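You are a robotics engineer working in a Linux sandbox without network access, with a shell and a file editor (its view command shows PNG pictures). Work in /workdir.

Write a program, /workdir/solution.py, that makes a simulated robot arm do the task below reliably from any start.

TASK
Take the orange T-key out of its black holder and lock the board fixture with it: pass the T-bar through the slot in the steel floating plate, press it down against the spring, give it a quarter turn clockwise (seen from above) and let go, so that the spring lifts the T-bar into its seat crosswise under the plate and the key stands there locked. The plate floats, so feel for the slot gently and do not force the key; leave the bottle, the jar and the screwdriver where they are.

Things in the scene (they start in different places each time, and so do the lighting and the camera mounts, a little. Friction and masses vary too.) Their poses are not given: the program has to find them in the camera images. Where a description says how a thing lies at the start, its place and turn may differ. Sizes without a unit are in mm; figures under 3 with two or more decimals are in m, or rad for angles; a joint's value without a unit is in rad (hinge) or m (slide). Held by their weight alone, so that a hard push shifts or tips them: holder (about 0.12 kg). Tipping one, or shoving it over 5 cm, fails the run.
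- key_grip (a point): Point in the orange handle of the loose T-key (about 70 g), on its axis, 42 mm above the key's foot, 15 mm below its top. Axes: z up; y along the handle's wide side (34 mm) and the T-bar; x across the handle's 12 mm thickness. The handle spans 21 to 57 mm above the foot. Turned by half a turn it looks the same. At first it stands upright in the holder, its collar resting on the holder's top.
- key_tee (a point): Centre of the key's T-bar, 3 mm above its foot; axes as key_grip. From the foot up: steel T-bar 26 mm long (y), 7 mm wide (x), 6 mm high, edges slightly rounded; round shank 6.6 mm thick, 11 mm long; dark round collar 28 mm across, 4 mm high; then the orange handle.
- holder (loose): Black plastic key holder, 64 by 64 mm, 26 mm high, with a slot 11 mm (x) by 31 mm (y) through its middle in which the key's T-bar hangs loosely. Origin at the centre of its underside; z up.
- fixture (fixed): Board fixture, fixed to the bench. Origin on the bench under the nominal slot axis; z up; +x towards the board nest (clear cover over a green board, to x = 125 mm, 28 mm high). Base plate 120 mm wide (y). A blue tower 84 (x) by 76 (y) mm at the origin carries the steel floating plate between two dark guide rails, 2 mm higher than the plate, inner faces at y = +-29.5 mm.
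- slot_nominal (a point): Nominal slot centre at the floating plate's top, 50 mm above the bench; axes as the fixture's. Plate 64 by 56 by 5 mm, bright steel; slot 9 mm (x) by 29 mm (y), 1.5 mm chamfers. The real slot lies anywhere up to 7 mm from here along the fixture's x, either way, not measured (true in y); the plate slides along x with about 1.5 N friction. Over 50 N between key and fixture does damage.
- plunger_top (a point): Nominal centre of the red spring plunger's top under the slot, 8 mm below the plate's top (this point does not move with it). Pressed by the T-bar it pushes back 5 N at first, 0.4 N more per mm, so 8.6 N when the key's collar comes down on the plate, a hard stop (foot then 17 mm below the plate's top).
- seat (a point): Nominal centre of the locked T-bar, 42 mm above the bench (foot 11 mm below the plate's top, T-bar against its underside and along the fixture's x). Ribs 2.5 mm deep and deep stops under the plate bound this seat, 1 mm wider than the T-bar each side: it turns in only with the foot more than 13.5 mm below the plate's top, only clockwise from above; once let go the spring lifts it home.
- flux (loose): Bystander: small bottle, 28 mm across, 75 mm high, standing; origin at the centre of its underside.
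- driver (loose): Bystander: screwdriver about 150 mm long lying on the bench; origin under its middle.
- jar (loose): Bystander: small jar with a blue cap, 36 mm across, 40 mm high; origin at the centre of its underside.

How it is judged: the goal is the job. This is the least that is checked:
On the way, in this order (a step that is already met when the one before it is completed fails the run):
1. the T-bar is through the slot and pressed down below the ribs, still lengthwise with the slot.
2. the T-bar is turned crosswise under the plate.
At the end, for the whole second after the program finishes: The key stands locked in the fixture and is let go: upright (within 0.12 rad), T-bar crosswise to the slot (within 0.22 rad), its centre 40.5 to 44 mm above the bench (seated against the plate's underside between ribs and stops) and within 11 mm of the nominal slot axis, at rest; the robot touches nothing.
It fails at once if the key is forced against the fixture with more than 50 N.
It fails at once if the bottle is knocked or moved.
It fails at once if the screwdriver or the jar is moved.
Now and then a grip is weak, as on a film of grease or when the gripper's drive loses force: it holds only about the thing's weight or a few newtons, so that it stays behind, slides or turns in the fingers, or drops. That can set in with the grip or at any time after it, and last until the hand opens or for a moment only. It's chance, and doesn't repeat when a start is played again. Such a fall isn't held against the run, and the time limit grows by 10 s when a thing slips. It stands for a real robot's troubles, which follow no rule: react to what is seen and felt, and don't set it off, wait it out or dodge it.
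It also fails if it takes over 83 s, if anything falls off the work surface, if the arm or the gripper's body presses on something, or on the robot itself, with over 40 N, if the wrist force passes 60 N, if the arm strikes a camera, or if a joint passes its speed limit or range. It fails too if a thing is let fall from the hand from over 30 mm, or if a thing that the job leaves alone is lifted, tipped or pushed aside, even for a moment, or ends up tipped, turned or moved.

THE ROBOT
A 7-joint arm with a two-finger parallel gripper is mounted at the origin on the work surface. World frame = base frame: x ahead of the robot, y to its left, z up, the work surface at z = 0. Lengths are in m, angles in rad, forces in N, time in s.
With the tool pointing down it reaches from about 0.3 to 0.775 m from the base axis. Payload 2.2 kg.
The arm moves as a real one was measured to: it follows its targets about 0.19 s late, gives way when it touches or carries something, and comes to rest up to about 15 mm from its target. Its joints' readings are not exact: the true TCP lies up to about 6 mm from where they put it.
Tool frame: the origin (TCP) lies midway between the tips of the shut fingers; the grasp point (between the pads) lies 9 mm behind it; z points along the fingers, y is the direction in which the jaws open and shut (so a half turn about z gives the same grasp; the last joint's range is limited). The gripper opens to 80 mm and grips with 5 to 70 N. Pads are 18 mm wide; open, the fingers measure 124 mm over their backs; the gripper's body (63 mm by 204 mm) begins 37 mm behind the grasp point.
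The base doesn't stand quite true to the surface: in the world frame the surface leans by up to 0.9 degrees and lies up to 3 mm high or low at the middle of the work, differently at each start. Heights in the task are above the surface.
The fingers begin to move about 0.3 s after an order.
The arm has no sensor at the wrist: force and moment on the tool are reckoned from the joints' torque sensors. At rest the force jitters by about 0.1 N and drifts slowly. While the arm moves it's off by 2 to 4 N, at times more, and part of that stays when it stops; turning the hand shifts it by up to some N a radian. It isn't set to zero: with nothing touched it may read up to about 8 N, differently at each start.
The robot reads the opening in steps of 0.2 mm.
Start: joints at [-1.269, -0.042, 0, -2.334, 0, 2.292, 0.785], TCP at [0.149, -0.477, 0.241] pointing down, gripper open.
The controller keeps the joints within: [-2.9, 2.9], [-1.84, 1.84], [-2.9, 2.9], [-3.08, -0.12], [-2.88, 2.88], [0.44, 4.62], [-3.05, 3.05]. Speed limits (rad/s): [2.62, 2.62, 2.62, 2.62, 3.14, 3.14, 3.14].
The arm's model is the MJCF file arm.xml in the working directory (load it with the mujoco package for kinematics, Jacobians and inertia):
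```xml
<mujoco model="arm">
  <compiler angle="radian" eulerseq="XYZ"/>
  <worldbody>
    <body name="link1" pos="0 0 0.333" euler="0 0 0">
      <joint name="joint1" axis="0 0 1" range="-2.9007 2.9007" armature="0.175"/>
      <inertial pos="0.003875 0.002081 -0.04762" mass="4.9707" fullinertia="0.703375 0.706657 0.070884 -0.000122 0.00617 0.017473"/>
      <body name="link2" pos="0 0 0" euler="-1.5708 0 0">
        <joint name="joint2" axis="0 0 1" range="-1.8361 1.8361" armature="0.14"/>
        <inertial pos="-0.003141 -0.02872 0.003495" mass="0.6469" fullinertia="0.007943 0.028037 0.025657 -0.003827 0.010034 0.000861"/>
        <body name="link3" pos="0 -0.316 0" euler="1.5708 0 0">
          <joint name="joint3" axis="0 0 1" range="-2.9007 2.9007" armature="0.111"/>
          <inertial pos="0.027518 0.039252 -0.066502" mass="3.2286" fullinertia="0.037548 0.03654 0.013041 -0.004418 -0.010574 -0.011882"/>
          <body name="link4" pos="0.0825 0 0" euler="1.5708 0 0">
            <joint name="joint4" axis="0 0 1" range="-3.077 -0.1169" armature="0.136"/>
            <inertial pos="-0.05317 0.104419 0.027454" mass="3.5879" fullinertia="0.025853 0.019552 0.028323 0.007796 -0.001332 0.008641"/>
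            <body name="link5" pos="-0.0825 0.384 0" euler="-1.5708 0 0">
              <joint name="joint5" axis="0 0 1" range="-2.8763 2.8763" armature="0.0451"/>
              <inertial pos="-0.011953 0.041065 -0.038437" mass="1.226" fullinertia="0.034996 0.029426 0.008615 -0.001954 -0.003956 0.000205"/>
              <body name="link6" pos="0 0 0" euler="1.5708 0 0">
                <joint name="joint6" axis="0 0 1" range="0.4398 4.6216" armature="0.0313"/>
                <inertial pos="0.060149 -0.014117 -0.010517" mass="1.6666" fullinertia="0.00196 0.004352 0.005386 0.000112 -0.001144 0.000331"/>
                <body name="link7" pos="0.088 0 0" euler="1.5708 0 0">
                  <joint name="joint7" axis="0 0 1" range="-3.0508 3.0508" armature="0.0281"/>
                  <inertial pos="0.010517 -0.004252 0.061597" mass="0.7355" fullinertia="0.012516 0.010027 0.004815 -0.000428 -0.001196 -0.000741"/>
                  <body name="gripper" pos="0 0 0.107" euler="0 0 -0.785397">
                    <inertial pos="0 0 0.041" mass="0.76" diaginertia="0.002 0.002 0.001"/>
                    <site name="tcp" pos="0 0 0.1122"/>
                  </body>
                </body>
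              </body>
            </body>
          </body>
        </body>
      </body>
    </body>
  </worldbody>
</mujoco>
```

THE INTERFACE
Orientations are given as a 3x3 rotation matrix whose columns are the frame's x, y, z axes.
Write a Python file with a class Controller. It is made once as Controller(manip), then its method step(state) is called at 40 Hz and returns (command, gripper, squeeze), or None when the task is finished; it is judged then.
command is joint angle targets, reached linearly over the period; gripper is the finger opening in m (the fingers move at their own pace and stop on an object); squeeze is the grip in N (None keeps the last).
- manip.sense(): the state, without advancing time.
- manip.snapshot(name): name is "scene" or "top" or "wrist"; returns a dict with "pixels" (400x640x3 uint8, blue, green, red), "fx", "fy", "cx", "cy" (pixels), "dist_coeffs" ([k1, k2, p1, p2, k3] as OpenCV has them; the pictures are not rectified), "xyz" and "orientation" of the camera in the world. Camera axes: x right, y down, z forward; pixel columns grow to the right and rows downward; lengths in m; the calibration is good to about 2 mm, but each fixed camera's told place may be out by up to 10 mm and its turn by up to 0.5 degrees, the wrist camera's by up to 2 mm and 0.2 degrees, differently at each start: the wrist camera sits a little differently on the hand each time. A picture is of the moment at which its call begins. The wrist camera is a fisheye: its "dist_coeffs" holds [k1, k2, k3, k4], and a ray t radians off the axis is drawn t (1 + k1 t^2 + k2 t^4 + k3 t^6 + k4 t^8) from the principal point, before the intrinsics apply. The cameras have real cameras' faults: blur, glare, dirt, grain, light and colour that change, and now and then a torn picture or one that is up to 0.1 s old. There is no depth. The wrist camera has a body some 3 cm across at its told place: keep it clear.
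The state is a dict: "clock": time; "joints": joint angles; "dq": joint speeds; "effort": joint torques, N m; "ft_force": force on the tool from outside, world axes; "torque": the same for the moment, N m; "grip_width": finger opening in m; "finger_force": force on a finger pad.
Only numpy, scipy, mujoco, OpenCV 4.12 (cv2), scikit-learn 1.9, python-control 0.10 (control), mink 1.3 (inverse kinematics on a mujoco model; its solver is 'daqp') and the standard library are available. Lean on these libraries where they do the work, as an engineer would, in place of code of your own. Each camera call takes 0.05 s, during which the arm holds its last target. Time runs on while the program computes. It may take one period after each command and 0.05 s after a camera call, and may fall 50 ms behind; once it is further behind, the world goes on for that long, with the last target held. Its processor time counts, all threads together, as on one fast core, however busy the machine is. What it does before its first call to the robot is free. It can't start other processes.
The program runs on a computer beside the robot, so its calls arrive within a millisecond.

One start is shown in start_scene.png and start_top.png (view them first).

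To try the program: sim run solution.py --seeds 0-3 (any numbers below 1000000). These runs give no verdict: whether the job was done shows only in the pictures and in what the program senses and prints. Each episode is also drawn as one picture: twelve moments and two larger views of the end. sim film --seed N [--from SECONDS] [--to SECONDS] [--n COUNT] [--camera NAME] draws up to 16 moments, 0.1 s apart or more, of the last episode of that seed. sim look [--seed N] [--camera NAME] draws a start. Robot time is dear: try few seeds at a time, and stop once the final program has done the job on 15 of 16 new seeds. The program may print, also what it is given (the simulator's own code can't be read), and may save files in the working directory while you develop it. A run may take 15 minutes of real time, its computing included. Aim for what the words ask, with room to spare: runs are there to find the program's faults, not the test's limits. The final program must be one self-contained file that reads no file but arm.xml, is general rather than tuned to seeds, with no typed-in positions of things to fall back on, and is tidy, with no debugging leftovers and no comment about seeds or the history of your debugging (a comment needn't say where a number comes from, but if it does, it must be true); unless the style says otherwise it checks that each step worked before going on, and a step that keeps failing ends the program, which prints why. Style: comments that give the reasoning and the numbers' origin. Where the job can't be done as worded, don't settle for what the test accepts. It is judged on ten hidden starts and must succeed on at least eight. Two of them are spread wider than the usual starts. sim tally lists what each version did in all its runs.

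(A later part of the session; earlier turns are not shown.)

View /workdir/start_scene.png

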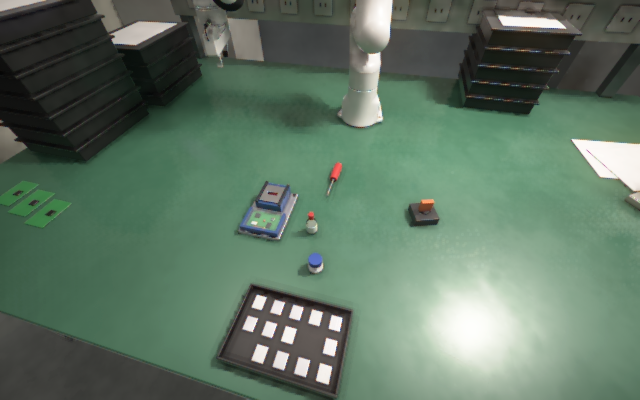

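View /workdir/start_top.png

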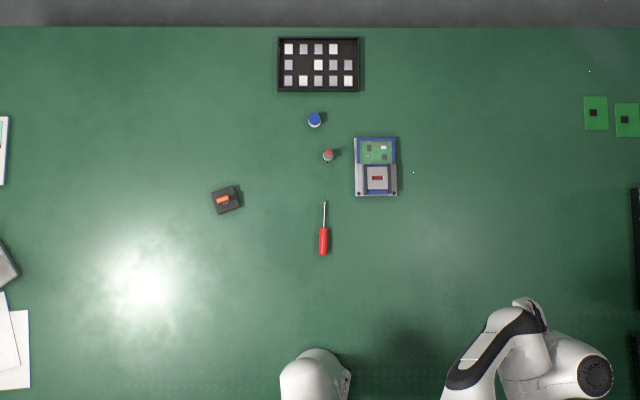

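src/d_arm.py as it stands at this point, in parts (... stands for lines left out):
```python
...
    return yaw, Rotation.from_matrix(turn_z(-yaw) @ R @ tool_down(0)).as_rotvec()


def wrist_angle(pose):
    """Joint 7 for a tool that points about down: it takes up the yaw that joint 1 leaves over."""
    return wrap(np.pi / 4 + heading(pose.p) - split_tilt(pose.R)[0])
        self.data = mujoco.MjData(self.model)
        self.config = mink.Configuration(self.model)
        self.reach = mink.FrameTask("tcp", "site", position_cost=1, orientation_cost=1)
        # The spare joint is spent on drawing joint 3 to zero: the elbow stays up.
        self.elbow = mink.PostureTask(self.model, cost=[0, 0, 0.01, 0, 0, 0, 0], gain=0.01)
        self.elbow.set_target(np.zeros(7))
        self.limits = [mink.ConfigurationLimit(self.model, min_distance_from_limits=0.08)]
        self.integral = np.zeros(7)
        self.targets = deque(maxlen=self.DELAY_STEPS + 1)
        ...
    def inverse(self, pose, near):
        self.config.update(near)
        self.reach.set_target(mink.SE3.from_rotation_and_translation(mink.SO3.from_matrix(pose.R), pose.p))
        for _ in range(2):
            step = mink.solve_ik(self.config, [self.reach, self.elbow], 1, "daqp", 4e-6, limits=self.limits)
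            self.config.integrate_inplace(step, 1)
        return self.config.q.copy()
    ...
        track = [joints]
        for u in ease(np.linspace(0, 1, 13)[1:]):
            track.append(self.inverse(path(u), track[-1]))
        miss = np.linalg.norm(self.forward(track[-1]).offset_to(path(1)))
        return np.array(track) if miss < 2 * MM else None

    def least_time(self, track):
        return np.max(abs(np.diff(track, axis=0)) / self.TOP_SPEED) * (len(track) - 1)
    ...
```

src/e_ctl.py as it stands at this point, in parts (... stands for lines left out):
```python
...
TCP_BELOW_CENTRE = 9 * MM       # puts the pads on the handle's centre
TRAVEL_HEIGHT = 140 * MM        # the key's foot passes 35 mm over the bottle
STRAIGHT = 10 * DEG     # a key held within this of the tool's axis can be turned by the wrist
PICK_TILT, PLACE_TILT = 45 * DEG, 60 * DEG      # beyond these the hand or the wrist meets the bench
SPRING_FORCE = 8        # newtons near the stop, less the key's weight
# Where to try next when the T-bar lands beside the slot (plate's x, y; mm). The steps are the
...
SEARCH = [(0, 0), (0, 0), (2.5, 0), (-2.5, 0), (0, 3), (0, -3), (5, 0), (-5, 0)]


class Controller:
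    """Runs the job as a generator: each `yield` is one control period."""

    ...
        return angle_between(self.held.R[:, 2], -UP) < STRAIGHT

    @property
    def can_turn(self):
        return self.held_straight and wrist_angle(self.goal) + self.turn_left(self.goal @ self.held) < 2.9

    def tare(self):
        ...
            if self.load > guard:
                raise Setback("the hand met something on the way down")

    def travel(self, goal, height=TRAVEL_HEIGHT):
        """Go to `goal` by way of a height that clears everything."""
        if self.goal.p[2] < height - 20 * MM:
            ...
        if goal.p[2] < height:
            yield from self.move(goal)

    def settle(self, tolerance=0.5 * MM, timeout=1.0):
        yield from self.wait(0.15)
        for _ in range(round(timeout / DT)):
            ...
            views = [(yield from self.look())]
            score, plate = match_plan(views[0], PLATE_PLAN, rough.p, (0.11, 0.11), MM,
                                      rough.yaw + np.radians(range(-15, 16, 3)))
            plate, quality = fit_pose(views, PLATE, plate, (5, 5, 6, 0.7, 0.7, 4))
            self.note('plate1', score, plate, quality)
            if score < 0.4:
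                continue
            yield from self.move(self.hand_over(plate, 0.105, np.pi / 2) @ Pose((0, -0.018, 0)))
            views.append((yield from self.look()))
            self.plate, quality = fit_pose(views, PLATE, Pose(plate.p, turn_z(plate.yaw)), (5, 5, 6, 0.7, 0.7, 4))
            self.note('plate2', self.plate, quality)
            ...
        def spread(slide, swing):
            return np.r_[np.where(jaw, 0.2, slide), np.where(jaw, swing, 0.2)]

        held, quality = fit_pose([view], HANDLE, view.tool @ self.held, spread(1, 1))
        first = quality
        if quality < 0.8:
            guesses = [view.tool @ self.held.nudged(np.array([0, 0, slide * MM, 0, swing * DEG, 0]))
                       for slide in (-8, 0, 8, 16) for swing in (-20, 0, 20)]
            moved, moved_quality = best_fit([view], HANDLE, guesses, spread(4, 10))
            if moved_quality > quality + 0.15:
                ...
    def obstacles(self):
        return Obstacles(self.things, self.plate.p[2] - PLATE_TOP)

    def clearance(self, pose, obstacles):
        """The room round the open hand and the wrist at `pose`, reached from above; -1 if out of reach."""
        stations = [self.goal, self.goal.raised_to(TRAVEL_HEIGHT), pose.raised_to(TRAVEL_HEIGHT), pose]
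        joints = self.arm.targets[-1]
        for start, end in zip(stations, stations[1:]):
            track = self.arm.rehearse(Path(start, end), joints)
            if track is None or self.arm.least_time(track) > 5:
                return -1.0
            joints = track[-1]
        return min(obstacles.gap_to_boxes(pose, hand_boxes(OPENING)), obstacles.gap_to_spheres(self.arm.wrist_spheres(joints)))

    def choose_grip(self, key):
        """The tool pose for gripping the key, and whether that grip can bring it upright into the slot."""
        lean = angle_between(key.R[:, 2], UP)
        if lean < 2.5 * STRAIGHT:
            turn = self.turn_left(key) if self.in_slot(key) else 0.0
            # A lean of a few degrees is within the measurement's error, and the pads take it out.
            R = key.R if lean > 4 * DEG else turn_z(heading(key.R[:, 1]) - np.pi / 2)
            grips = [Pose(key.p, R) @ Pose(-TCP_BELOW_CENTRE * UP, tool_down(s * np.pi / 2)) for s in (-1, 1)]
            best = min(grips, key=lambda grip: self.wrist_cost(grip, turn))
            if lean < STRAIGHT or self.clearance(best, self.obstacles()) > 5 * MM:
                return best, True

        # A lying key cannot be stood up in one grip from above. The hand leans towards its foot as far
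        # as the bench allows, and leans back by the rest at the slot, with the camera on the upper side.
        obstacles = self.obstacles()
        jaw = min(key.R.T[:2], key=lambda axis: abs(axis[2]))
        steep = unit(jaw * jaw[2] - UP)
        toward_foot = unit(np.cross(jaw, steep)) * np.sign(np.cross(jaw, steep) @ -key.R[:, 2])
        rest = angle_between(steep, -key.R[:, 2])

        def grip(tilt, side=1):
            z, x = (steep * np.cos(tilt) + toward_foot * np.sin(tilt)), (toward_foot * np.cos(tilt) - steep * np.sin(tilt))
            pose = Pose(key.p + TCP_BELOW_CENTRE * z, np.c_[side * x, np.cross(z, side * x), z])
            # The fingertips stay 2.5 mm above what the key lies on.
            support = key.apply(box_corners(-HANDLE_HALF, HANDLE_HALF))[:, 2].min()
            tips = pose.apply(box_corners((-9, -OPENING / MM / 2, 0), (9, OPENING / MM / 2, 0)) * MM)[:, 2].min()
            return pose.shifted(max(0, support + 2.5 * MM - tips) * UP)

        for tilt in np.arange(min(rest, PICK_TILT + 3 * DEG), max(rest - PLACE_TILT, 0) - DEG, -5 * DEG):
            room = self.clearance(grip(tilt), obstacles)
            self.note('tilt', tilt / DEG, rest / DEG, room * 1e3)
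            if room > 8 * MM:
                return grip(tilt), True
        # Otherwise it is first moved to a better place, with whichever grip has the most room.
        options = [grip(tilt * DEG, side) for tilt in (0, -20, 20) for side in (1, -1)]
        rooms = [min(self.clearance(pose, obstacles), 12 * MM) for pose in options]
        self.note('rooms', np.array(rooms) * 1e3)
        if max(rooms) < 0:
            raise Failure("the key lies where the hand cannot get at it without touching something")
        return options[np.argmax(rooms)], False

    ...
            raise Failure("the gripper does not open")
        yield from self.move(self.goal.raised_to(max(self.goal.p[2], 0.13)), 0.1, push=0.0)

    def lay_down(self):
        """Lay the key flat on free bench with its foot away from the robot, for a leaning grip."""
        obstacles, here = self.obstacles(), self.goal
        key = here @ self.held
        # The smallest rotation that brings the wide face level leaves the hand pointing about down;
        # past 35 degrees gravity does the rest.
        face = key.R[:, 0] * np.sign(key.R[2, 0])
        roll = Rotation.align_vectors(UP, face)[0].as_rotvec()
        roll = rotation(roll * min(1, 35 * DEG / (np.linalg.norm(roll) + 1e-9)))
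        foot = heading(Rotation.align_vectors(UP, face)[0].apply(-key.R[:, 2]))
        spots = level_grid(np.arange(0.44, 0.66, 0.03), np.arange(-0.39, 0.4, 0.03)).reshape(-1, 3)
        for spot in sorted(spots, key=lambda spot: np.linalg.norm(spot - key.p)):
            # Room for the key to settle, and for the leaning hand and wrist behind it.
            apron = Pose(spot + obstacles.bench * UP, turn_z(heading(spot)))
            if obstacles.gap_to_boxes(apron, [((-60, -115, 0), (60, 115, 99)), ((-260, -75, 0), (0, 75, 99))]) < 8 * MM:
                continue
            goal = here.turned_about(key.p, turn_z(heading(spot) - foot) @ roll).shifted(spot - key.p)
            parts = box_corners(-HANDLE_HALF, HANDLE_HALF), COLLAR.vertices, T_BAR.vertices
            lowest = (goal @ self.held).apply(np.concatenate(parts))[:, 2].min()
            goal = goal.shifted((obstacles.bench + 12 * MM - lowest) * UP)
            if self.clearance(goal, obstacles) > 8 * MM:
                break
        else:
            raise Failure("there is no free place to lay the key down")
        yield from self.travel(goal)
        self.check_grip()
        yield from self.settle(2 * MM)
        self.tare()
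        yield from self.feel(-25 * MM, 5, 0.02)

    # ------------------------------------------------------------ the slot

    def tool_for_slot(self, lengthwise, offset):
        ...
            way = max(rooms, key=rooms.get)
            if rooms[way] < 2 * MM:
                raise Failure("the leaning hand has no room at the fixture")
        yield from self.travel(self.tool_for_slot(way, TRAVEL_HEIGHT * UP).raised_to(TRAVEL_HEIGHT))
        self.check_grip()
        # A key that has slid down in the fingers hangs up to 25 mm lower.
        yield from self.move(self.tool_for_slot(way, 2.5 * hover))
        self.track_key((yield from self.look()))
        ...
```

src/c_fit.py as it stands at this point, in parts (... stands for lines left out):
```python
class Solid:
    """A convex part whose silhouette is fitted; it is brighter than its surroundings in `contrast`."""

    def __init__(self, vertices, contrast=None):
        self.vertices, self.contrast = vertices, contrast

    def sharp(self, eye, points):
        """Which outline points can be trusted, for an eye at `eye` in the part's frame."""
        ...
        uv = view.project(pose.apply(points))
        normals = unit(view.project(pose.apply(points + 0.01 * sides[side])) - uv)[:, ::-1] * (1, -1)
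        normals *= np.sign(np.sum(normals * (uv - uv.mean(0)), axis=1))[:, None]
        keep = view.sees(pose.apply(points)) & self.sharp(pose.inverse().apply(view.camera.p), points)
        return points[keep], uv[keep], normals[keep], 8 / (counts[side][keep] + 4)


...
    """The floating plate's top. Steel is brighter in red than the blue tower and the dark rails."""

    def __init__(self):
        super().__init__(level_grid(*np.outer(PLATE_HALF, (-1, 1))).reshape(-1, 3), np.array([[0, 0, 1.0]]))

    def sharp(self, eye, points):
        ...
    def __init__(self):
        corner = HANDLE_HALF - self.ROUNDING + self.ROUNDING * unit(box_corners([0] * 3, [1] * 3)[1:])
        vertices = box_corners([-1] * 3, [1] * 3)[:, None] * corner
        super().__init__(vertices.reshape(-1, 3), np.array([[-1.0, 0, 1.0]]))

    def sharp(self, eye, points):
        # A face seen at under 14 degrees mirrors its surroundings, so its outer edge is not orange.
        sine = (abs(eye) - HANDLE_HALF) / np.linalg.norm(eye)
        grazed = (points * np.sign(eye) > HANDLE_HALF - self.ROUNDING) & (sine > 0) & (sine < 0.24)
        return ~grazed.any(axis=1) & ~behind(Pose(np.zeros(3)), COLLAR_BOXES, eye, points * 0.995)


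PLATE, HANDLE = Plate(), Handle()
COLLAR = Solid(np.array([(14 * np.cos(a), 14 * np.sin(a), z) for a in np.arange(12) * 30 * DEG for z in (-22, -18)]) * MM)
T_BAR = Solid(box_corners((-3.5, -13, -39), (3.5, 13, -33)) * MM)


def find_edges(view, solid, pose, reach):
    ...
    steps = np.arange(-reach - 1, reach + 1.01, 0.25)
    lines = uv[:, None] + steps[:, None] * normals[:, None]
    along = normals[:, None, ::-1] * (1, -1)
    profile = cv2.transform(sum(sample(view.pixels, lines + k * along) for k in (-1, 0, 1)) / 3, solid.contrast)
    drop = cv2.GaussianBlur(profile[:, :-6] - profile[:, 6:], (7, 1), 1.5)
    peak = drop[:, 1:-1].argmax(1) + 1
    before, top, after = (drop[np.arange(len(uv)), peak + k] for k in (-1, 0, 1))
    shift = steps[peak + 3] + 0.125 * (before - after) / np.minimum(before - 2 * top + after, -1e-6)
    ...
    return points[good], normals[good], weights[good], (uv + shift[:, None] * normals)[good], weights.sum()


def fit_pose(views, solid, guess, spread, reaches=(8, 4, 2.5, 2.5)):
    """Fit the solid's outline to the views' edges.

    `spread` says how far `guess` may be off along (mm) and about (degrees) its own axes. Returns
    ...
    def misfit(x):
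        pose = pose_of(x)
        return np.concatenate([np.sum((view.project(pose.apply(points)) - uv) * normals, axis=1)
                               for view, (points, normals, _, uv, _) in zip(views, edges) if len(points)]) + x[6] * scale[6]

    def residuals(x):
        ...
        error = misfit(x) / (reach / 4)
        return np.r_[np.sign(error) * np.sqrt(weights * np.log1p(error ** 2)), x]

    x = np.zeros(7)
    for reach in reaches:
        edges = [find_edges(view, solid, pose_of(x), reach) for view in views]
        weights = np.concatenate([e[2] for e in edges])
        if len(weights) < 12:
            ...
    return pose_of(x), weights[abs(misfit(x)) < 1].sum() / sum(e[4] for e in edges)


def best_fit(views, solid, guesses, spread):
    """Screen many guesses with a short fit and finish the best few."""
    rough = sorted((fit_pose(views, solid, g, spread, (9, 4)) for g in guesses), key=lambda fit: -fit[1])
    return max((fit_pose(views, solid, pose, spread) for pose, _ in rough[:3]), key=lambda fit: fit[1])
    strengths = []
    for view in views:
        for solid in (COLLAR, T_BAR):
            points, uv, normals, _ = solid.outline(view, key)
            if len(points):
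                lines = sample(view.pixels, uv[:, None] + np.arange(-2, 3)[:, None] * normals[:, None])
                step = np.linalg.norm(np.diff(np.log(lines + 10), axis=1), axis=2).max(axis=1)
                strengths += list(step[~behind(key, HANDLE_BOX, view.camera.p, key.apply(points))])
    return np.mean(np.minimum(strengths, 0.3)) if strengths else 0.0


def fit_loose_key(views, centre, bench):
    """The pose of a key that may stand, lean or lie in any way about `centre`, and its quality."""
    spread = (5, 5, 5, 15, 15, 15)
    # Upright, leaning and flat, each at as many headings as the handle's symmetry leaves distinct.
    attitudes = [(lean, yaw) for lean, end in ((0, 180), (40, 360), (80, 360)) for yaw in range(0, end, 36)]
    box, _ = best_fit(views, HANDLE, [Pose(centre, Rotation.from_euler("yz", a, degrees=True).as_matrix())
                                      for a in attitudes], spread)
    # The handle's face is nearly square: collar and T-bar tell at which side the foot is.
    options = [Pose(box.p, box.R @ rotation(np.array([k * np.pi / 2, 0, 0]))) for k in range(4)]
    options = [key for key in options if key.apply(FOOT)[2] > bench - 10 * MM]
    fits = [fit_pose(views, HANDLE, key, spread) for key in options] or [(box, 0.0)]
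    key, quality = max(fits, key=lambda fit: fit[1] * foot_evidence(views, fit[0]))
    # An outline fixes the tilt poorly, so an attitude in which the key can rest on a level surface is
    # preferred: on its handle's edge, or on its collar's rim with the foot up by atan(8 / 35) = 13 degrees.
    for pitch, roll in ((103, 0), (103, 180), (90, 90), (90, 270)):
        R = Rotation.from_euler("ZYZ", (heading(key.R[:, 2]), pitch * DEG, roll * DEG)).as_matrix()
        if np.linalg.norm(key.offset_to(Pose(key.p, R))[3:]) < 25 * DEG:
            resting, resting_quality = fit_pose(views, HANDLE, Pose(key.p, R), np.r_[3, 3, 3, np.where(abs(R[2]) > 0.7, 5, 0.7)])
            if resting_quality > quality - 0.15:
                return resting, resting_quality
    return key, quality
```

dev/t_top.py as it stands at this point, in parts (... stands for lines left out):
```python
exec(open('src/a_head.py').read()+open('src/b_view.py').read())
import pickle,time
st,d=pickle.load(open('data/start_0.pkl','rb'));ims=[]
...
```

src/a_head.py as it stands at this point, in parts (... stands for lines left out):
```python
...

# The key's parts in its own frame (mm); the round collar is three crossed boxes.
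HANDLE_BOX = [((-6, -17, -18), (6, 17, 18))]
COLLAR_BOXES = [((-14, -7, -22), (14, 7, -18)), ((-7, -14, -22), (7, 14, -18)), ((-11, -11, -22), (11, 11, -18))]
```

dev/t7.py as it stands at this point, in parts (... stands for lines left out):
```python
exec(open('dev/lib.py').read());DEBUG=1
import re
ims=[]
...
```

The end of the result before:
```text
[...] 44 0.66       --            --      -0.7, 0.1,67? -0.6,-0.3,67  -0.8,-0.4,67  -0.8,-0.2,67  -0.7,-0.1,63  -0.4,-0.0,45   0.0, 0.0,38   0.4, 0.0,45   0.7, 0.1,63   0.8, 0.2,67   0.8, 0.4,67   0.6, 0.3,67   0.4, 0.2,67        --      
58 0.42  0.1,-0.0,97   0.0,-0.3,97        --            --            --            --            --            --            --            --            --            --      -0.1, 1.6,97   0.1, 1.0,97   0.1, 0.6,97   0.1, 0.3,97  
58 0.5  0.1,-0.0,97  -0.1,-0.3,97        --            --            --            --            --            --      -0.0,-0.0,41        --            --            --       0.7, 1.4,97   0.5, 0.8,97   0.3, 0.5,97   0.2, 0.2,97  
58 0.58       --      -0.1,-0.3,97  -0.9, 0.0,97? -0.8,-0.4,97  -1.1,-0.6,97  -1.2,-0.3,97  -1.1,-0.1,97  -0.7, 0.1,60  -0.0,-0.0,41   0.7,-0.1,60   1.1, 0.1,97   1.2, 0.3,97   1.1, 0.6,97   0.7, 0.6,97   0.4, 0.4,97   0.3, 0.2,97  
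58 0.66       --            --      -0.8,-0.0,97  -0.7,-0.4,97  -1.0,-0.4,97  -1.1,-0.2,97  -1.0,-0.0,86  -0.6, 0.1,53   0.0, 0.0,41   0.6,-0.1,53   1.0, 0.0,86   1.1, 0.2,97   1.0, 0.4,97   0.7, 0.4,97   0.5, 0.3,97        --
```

```bash
cd /workdir; python - <<'E'
exec(open('dev/sub.py').read())
sub('src/d_arm.py','''        # The spare joint is spent on drawing joint 3 to zero: the elbow stays up.
        self.elbow = mink.PostureTask(self.model, cost=[0, 0, 0.01, 0, 0, 0, 0], gain=0.01)
        self.elbow.set_target(np.zeros(7))
''','''        # With the tool pointing down, the spare joint draws joint 3 to zero: the elbow stays up.
        # With the tool leaning, the elbow may swing, which keeps joint 5 from whirling near its singularity.
        self.elbow_up = mink.PostureTask(self.model, cost=[0, 0, 0.01, 0, 0, 0, 0], gain=0.02)
        self.elbow_free = mink.PostureTask(self.model, cost=[0, 0, 0.004, 0, 0.006, 0, 0], gain=0.0)
        for task in (self.elbow_up, self.elbow_free):
            task.set_target(np.zeros(7))
''','''        for _ in range(2):
            step = mink.solve_ik(self.config, [self.reach, self.elbow],''','''        elbow = self.elbow_free if leans(pose) else self.elbow_up
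        for _ in range(2):
            step = mink.solve_ik(self.config, [self.reach, elbow],''','''def wrist_angle''','''def leans(pose):
    return angle_between(pose.R[:, 2], -UP) > 12 * DEG


def wrist_angle''','''        miss = np.linalg.norm(self.forward(track[-1]).offset_to(path(1)))
        return np.array(track) if miss < 2 * MM else None
''','''            if np.linalg.norm(self.forward(track[-1]).offset_to(path(u)) * (1, 1, 1, 0.1, 0.1, 0.1)) > 3 * MM:
                return None
        return np.array(track)
''')
s=open('src/e_ctl.py').read()
a=s.index("    def travel");b=s.index("    def settle")
s=s[:a]+'''    @staticmethod
    def route(start, goal, height=TRAVEL_HEIGHT):
        """Stations on the way to `goal` over a height that clears everything; the hand turns only upright."""
        def upright(pose):
            return Pose(pose.p, tool_down(split_tilt(pose.R)[0]))

        above_start, above_goal = (pose.raised_to(max(height, pose.p[2])) for pose in (start, goal))
        stations = [(start.p[2] < height - 20 * MM, above_start), (leans(start), upright(above_start)),
                    (leans(goal), upright(above_goal)), (True, above_goal), (goal.p[2] < height, goal)]
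        return [pose for needed, pose in stations if needed]

    def travel(self, goal, height=TRAVEL_HEIGHT):
        for station in self.route(self.goal, goal, height):
            yield from self.move(station)
            if self.held is not None:
                self.check_grip()

'''+s[b:]
a=s.index("    def clearance");b=s.index("    def grasp")
s=s[:a]+'''    def clearance(self, pose, obstacles):
        """The room round the open hand and the wrist at `pose`; -1 if the arm cannot travel there."""
        room = obstacles.gap_to_boxes(pose, hand_boxes(OPENING))
        if room < 0:
            return room
        stations, joints = [self.goal] + self.route(self.goal, pose), self.arm.targets[-1]
        for start, end in zip(stations, stations[1:]):
            track = self.arm.rehearse(Path(start, end), joints)
            if track is None or self.arm.least_time(track) > 5 or abs(track[:, 4]).max() > 2.1:
                return -1.0
            joints = track[-1]
        return min(room, obstacles.gap_to_spheres(self.arm.wrist_spheres(joints)))

    def choose_grip(self, key):
        """The tool pose for gripping the key, and whether that grip can bring it upright into the slot."""
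        lean = angle_between(key.R[:, 2], UP)
        if lean < 25 * DEG:
            turn = self.turn_left(key) if self.in_slot(key) else 0.0
            # A lean of a few degrees is within the measurement's error, and the pads take it out.
            R = key.R if lean > 4 * DEG else turn_z(heading(key.R[:, 1]) - np.pi / 2)
            grips = [Pose(key.p, R) @ Pose(-TCP_BELOW_CENTRE * UP, tool_down(s * np.pi / 2)) for s in (-1, 1)]
            grip = min(grips, key=lambda grip: self.wrist_cost(grip, turn))
            if lean < STRAIGHT or self.clearance(grip, self.obstacles()) > 5 * MM:
                return grip, True
        obstacles = self.obstacles()
        grip = self.righting_grip(key, obstacles)
        if grip is not None:
            return grip, True
        # It has to be moved to a better place first, with the steepest grip that has room.
        grips = [grip_lying(key, tilt * DEG, side) for tilt in (0, -20, 20, -35, 35) for side in (1, -1)]
        rooms = [min(self.clearance(grip, obstacles), 10 * MM) for grip in grips]
        self.note('rooms', np.array(rooms) * 1e3)
        if max(rooms) < 2 * MM:
            raise Failure("the key lies where the hand cannot get at it without touching something")
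        return grips[np.argmax(rooms)], False

    def righting_grip(self, key, obstacles):
        """A grip with which a lying key can be stood in the slot, or None if there is no room for one.

        The hand leans towards the key's foot as far as the bench allows, and by the rest at the slot.
        """
        lean = angle_between(grip_lying(key, 0).R[:, 2], -key.R[:, 2])
        for tilt in np.arange(min(lean, PICK_TILT), max(lean - PLACE_TILT, 0) - DEG, -5 * DEG):
            room = self.clearance(grip_lying(key, tilt), obstacles)
            self.note('tilt', tilt / DEG, lean / DEG, room * 1e3)
            if room > 8 * MM:
                return grip_lying(key, tilt)
        return None

'''+s[b:]
a=s.index("    def lay_down");b=s.index("    # ------------------------------------------------------------ the slot")
s=s[:a]+'''    def lay_down(self):
        """Lay the key on free bench, turned so that a righting grip can take it."""
        yield from self.travel(self.place_to_lay())
        yield from self.settle(2 * MM)
        self.tare()
        yield from self.feel(-25 * MM, 5, 0.02)

    def place_to_lay(self):
        """The tool pose that holds the key 12 mm above the nearest such place."""
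        obstacles, key = self.obstacles(), self.goal @ self.held
        # The key is rolled towards lying flat, by 35 degrees at most; gravity does the rest.
        flatten = Rotation.align_vectors(UP, key.R[:, 0] * np.sign(key.R[2, 0]))[0]
        roll = (flatten ** min(1, 35 * DEG / (flatten.magnitude() + 1e-9))).as_matrix()
        foot_heading = heading(flatten.apply(-key.R[:, 2]))
        corners = np.concatenate([part.vertices for part in WHOLE_KEY])
        spots = level_grid(np.arange(0.44, 0.62, 0.04), np.arange(-0.4, 0.41, 0.04)).reshape(-1, 3) + obstacles.bench * UP
        for spot in sorted(spots, key=lambda spot: np.linalg.norm(spot - key.p)):
            # Foot to the robot's left: for this lean, joints 5 and 7 are far from trouble at any distance.
            way = heading(spot) + 105 * DEG
            if obstacles.gap_to_boxes(Pose(spot, turn_z(way)), [((-120, -110, 0), (70, 110, 99))]) < 8 * MM:
                continue
            goal = self.goal.turned_about(key.p, turn_z(way - foot_heading) @ roll).shifted(spot - key.p)
            goal = goal.shifted((obstacles.bench + 12 * MM - (goal @ self.held).apply(corners)[:, 2].min()) * UP)
            lying = Pose(spot + 10 * MM * UP, resting_attitude(way + np.pi, *RESTING[0]))
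            if self.clearance(goal, obstacles) > 8 * MM and self.righting_grip(lying, obstacles) is not None:
                return goal
        raise Failure("there is no free place to lay the key down")

'''+s[b:]
s=s.replace('''class Controller:''','''def grip_lying(key, tilt, side=1):
    """The tool pose that grips a lying key across its most level axis, pointing `tilt` towards its foot.

    With `side` 1 the camera is on the foot's side, which is the upper side when the hand leans.
    """
    jaw = min(key.R.T[:2], key=lambda axis: abs(axis[2]))
    steep = unit(jaw * jaw[2] - UP)
    level = np.cross(jaw, steep)
    to_foot = level if level @ key.R[:, 2] < 0 else -level
    z = steep * np.cos(tilt) + to_foot * np.sin(tilt)
    x = side * (to_foot * np.cos(tilt) - steep * np.sin(tilt))
    pose = Pose(key.p + TCP_BELOW_CENTRE * z, np.c_[x, np.cross(z, x), z])
    # The fingertips stay 2.5 mm above what the key lies on.
    tips = pose.apply(level_grid((-9 * MM, 9 * MM), (-OPENING / 2, OPENING / 2)))[..., 2].min()
    return pose.shifted(max(0, key.apply(HANDLE.vertices)[:, 2].min() + 2.5 * MM - tips) * UP)


class Controller:''')
open('src/e_ctl.py','w').write(s)
sub('src/e_ctl.py','45 * DEG, 60 * DEG','48 * DEG, 60 * DEG','''        yield from self.travel(self.tool_for_slot(way, TRAVEL_HEIGHT * UP).raised_to(TRAVEL_HEIGHT))
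        self.check_grip()
''','''        yield from self.travel(self.tool_for_slot(way, hover).raised_to(TRAVEL_HEIGHT))
''','''    @property
    def can_turn''','''    @property
    def parts_in_view(self):
        """Held straight, the key shows the camera its handle; held aslant, mostly collar and T-bar."""
        return [HANDLE] if self.held_straight else WHOLE_KEY

    @property
    def can_turn''')
s=open('src/e_ctl.py').read()
s=s.replace('[view], HANDLE,','[view], self.parts_in_view,').replace('views, HANDLE,','views, [HANDLE],').replace('views, PLATE,','views, [PLATE],')
open('src/e_ctl.py','w').write(s)

s=open('src/c_fit.py').read()
s=s.replace('views, HANDLE,','views, [HANDLE],').replace('def fit_pose(views, solid,','def fit_pose(views, solids,').replace('def best_fit(views, solid,','def best_fit(views, solids,').replace('fit_pose(views, solid, ','fit_pose(views, solids, ')
open('src/c_fit.py','w').write(s)
sub('src/c_fit.py','''    """A convex part whose silhouette is fitted; it is brighter than its surroundings in `contrast`."""

    def __init__(self, vertices, contrast=None):
        self.vertices, self.contrast = vertices, contrast
''','''    """A convex part whose silhouette is fitted.

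    It is brighter than its surroundings in the mix of channels `contrast`; if that is None, any
    change of colour counts. `neighbours` are boxes in its frame that may hide it.
    """

    def __init__(self, vertices, contrast=None, neighbours=()):
        self.vertices, self.contrast, self.neighbours = vertices, contrast, neighbours
''','''        keep = view.sees(pose.apply(points)) & self.sharp(pose.inverse().apply(view.camera.p), points)
''','''        eye = pose.inverse().apply(view.camera.p)
        hidden = behind(Pose(np.zeros(3)), self.neighbours, eye, points + 0.3 * MM * unit(eye - points))
        keep = view.sees(pose.apply(points)) & self.sharp(eye, points) & ~hidden
''','np.array([[-1.0, 0, 1.0]]))','np.array([[-1.0, 0, 1.0]]), COLLAR_BOXES)',' & ~behind(Pose(np.zeros(3)), COLLAR_BOXES, eye, points * 0.995)','',
'''for z in (-22, -18)]) * MM)
T_BAR = Solid(box_corners((-3.5, -13, -39), (3.5, 13, -33)) * MM)
''','''for z in (-22, -18)]) * MM,
               neighbours=HANDLE_BOX + T_BAR_BOX)
T_BAR = Solid(box_corners(*T_BAR_BOX[0]) * MM, neighbours=HANDLE_BOX + COLLAR_BOXES)
WHOLE_KEY = [HANDLE, COLLAR, T_BAR]
''','''    profile = cv2.transform(sum(sample(view.pixels, lines + k * along) for k in (-1, 0, 1)) / 3, solid.contrast)
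    drop = cv2.GaussianBlur(profile[:, :-6] - profile[:, 6:], (7, 1), 1.5)
''','''    profile = sum(sample(view.pixels, lines + k * along) for k in (-1, 0, 1)) / 3
    change = cv2.GaussianBlur(profile[:, :-6] - profile[:, 6:], (7, 1), 1.5)
    drop = np.linalg.norm(change, axis=2) if solid.contrast is None else change @ solid.contrast[0]
''','''for view, (points, normals, _, uv, _) in zip(views, edges) if''','''for (view, _), (points, normals, _, uv, _) in zip(pairs, edges) if''','''    x = np.zeros(7)
''','''    pairs = [(view, solid) for view in views for solid in solids]
    x = np.zeros(7)
''','reach) for view in views]','reach) for view, solid in pairs]',"Fit the solid's outline","Fit the outlines of one body's solids",
'''            points, uv, normals, _ = solid.outline(view, key)
            if len(points):''','''            _, uv, normals, _ = solid.outline(view, key)
            if len(uv):''','''                step = np.linalg.norm(np.diff(np.log(lines + 10), axis=1), axis=2).max(axis=1)
                strengths += list(step[~behind(key, HANDLE_BOX, view.camera.p, key.apply(points))])
''','''                strengths += list(np.linalg.norm(np.diff(np.log(lines + 10), axis=1), axis=2).max(axis=1))
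''','''    # An outline fixes the tilt poorly, so an attitude in which the key can rest on a level surface is
    # preferred: on its handle's edge, or on its collar's rim with the foot up by atan(8 / 35) = 13 degrees.
    for pitch, roll in ((103, 0), (103, 180), (90, 90), (90, 270)):
        R = Rotation.from_euler("ZYZ", (heading(key.R[:, 2]), pitch * DEG, roll * DEG)).as_matrix()
''','''    # An outline fixes the tilt poorly, so an attitude in which the key can rest is preferred.
    for pitch, roll in RESTING:
        R = resting_attitude(heading(key.R[:, 2]), pitch, roll)
''','''            resting, resting_quality = fit_pose(views, [HANDLE], Pose(key.p, R), np.r_[3, 3, 3, np.where(abs(R[2]) > 0.7, 5, 0.7)])
''','''            spread = np.r_[3, 3, 3, np.where(abs(R[2]) > 0.7, 5, 0.7)]
            resting, resting_quality = fit_pose(views, [HANDLE], Pose(key.p, R), spread)
''','''                return resting, resting_quality
''','''                return fit_pose(views, WHOLE_KEY, resting, spread, (3, 2.5))[0], resting_quality
''','''def fit_loose_key''','''# How the key lies on a level surface (its axis from the vertical, its roll; degrees): flat, on the
# collar's rim, which lifts the foot by atan(8 mm / 35 mm) = 13 degrees, or on the handle's edge.
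RESTING = [(103, 0), (103, 180), (90, 90), (90, 270)]


def resting_attitude(top_heading, pitch, roll):
    return Rotation.from_euler("ZYZ", (top_heading, pitch * DEG, roll * DEG)).as_matrix()


def fit_loose_key''')
s=open('src/c_fit.py').read()
s=s.replace("np.array([[0, 0, 1.0]])","np.array([0, 0, 1.0])").replace("np.array([[-1.0, 0, 1.0]])","np.array([-1.0, 0, 1.0])").replace("solid.contrast[0]","solid.contrast")
open('src/c_fit.py','w').write(s)
sub('src/a_head.py','COLLAR_BOXES =','T_BAR_BOX = [((-3.5, -13, -39), (3.5, 13, -33))]\nCOLLAR_BOXES =')
E
sed -i 's/;DEBUG=1//' dev/t7.py
cat > dev/t10.py <<'E'
exec(open('dev/lib.py').read())
import re
def pp(n):
    a=re.findall(r'<\[(.*?)\] \[(.*?)\]>',n)[0];return Pose(np.array(a[0].split(),float)*MM,Rotation.from_euler('ZYX',np.array(a[1].split(),float),degrees=True).as_matrix())
ims=[]
for f in ('g_0','e_0','f_1'):
    V=views(f)
    for t,n in load(f)[2]:
        vs=[v for v in V if v.t<t][-2:]
        if n.startswith('loose'):
            k,q=fit_loose_key(vs,pp(n).p,0);print(f,n,'->',show(k),'%.2f'%q);ims.append(draw(vs[1],WHOLE_KEY,k,3,50))
        if n.startswith('closed') or n.startswith('track key'):
            h=pp(n)
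            if h.R[2,2]<-.9 or ' 0.01172' in n and abs(h.R[1,1])>.9: continue
            jaw=abs(h.R[1])>.7
            if n[0]=='c': h=vs[1].tool.inverse()@k;h.p[1]=0
            r,q=fit_pose(vs[1:],WHOLE_KEY,vs[1].tool@h,np.r_[np.where(jaw,2,1.5),np.where(jaw,1.5,.3)]);print('   ',n[:60],'->',show(vs[1].tool.inverse()@r),'%.2f'%q);ims.append(draw(vs[1],WHOLE_KEY,r,2,75))
tile(ims,6)
E
python dev/t10.py
```

View /workdir/m.png

```text
g_0 loose <[454.29  45.92   6.82] [-27.43  77.03 179.92]> 0.927 -> [454.66  46.11   7.5 ] [ -26.83   76.81 -179.91] 0.93
    closed <[ 1.56  0.37 -4.7 ] [  0.08 -57.    -0.05]> 0.03373  -> [ 1.27  1.26 -5.42] [ -0.01 -57.29   0.27] 0.63
    track key <[ 1.47  0.79 -5.17] [  0.19 -57.95  -0.16]> 0.935 -> [ 1.44  1.19 -5.6 ] [  0.42 -57.13   0.17] 0.74
g_0 loose <[ 496.72 -238.77    9.88] [ -27.42   77.07 -179.89]> 0.7309 -> [ 496.37 -238.73    9.85] [-29.41  77.07 177.94] 0.73
    closed <[-0.18  0.02 -7.04] [ -0.02 -77.07   0.02]> 0.03394  -> [ 0.09 -0.72 -5.79] [  1.78 -77.49  -2.07] 0.21
    track key <[ 2.08  0.22 -3.16] [ -0.49 -77.33   0.21]> 0.763 -> [ 2.82  0.45 -4.15] [ -0.91 -77.56  -0.21] 0.78
g_0 loose <[ 495.76 -240.35   10.32] [ -23.49   77.11 -179.11]> 0.6755 -> [ 495.48 -240.24    9.64] [-24.89  77.19 179.5 ] 0.68
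    closed <[-0.22  0.07 -6.97] [  0.01 -77.12  -0.02]> 0.03373  -> [ 0.31 -0.92 -4.63] [  1.03 -76.73  -1.15] 0.33
    track key <[ 2.13  0.1  -2.22] [ -0.23 -78.5    0.11]> 0 0.7 -> [ 2.86  0.44 -3.29] [ -0.55 -77.67  -0.2 ] 0.79
g_0 loose <[ 494.6  -243.45    9.09] [ -21.91   77.05 -179.37]> 0.702 -> [ 494.41 -243.53    9.58] [-23.51  77.24 179.1 ] 0.73
    closed <[-0.16  0.03 -7.02] [ -0.03 -77.05   0.02]> 0.03394  -> [ 0.28 -0.77 -6.45] [  1.32 -78.38  -1.23] 0.19
    track key <[ 2.28 -0.01 -3.38] [ -0.22 -77.82  -0.04]> 0.808 -> [ 3.13  0.38 -4.5 ] [ -0.39 -77.69  -0.48] 0.78
g_0 loose <[ 496.35 -240.88    8.57] [ -24.08   77.1  -178.74]> 0.8368 -> [ 495.93 -240.85    9.38] [ -25.03   77.14 -179.57] 0.83
e_0 loose <[478.15   0.69  13.44] [130.15  71.76 136.8 ]> 0.9469 -> [478.36   0.27  11.28] [174.38  76.9  179.93] 0.91
e_0 loose <[481.38   6.95  17.41] [75.13 -0.5  89.61]> 0.9109 -> [481.27   6.76  17.08] [75.5 -0.7 89.9] 0.90
    closed <[-0.18  0.11 -8.7 ] [  89.98    0.03 -133.41]> 0.011 -> [ 1.31 -0.72 -7.79] [  89.85   -0.11 -133.6 ] 0.74
    track key <[ 1.84 -0.36 -8.86] [  90.03    0.02 -133.66]> 0. -> [ 1.64 -0.84 -8.16] [  90.21   -0.15 -134.02] 0.72
    track key <[ 2.34 -0.47 -9.39] [  90.      0.03 -133.58]> 1  -> [ 2.53 -0.62 -9.59] [  90.12   -0.13 -133.71] 0.86
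    track key <[ 2.48 -0.49 -9.49] [  89.99    0.02 -133.55]> 1  -> [ 2.07 -0.77 -8.92] [  90.08   -0.03 -133.64] 0.83
    track key <[ 2.43 -0.49 -9.47] [  89.99    0.02 -133.56]> 0. -> [ 2.23 -0.62 -9.24] [  89.99    0.03 -133.07] 0.68
f_1 loose <[ 573.46 -334.79   25.19] [-11.49  -0.4  -90.13]> 1 -> [ 573.41 -334.96   24.78] [-10.72  -0.6  -89.64] 1.00
    closed <[-0.06  0.3  -8.8 ] [-89.99  -0.09 122.8 ]> 0.01172  -> [-1.61 -0.4  -6.77] [-90.12   0.26 123.2 ] 0.74
    track key <[-0.35  0.11 -8.84] [-89.9   -0.07 122.84]> 0.886 -> [-1.8  -0.38 -6.57] [-89.88   0.03 123.17] 0.76
    track key <[-0.01  0.11 -8.69] [-89.95  -0.04 122.03]> 0.941 -> [-1.15 -0.61 -6.77] [-90.33   0.34 121.55] 0.74
    track key <[ 0.03  0.1  -8.79] [-89.99  -0.02 122.02]> 0.941 -> [  1.56   0.38 -10.99] [-89.81   0.37 122.02] 0.64
    track key <[-0.08  0.11 -8.8 ] [-90.03   0.   122.24]> 0.952 -> [-0.09 -0.15 -8.37] [-90.26   0.35 122.  ] 0.76
```

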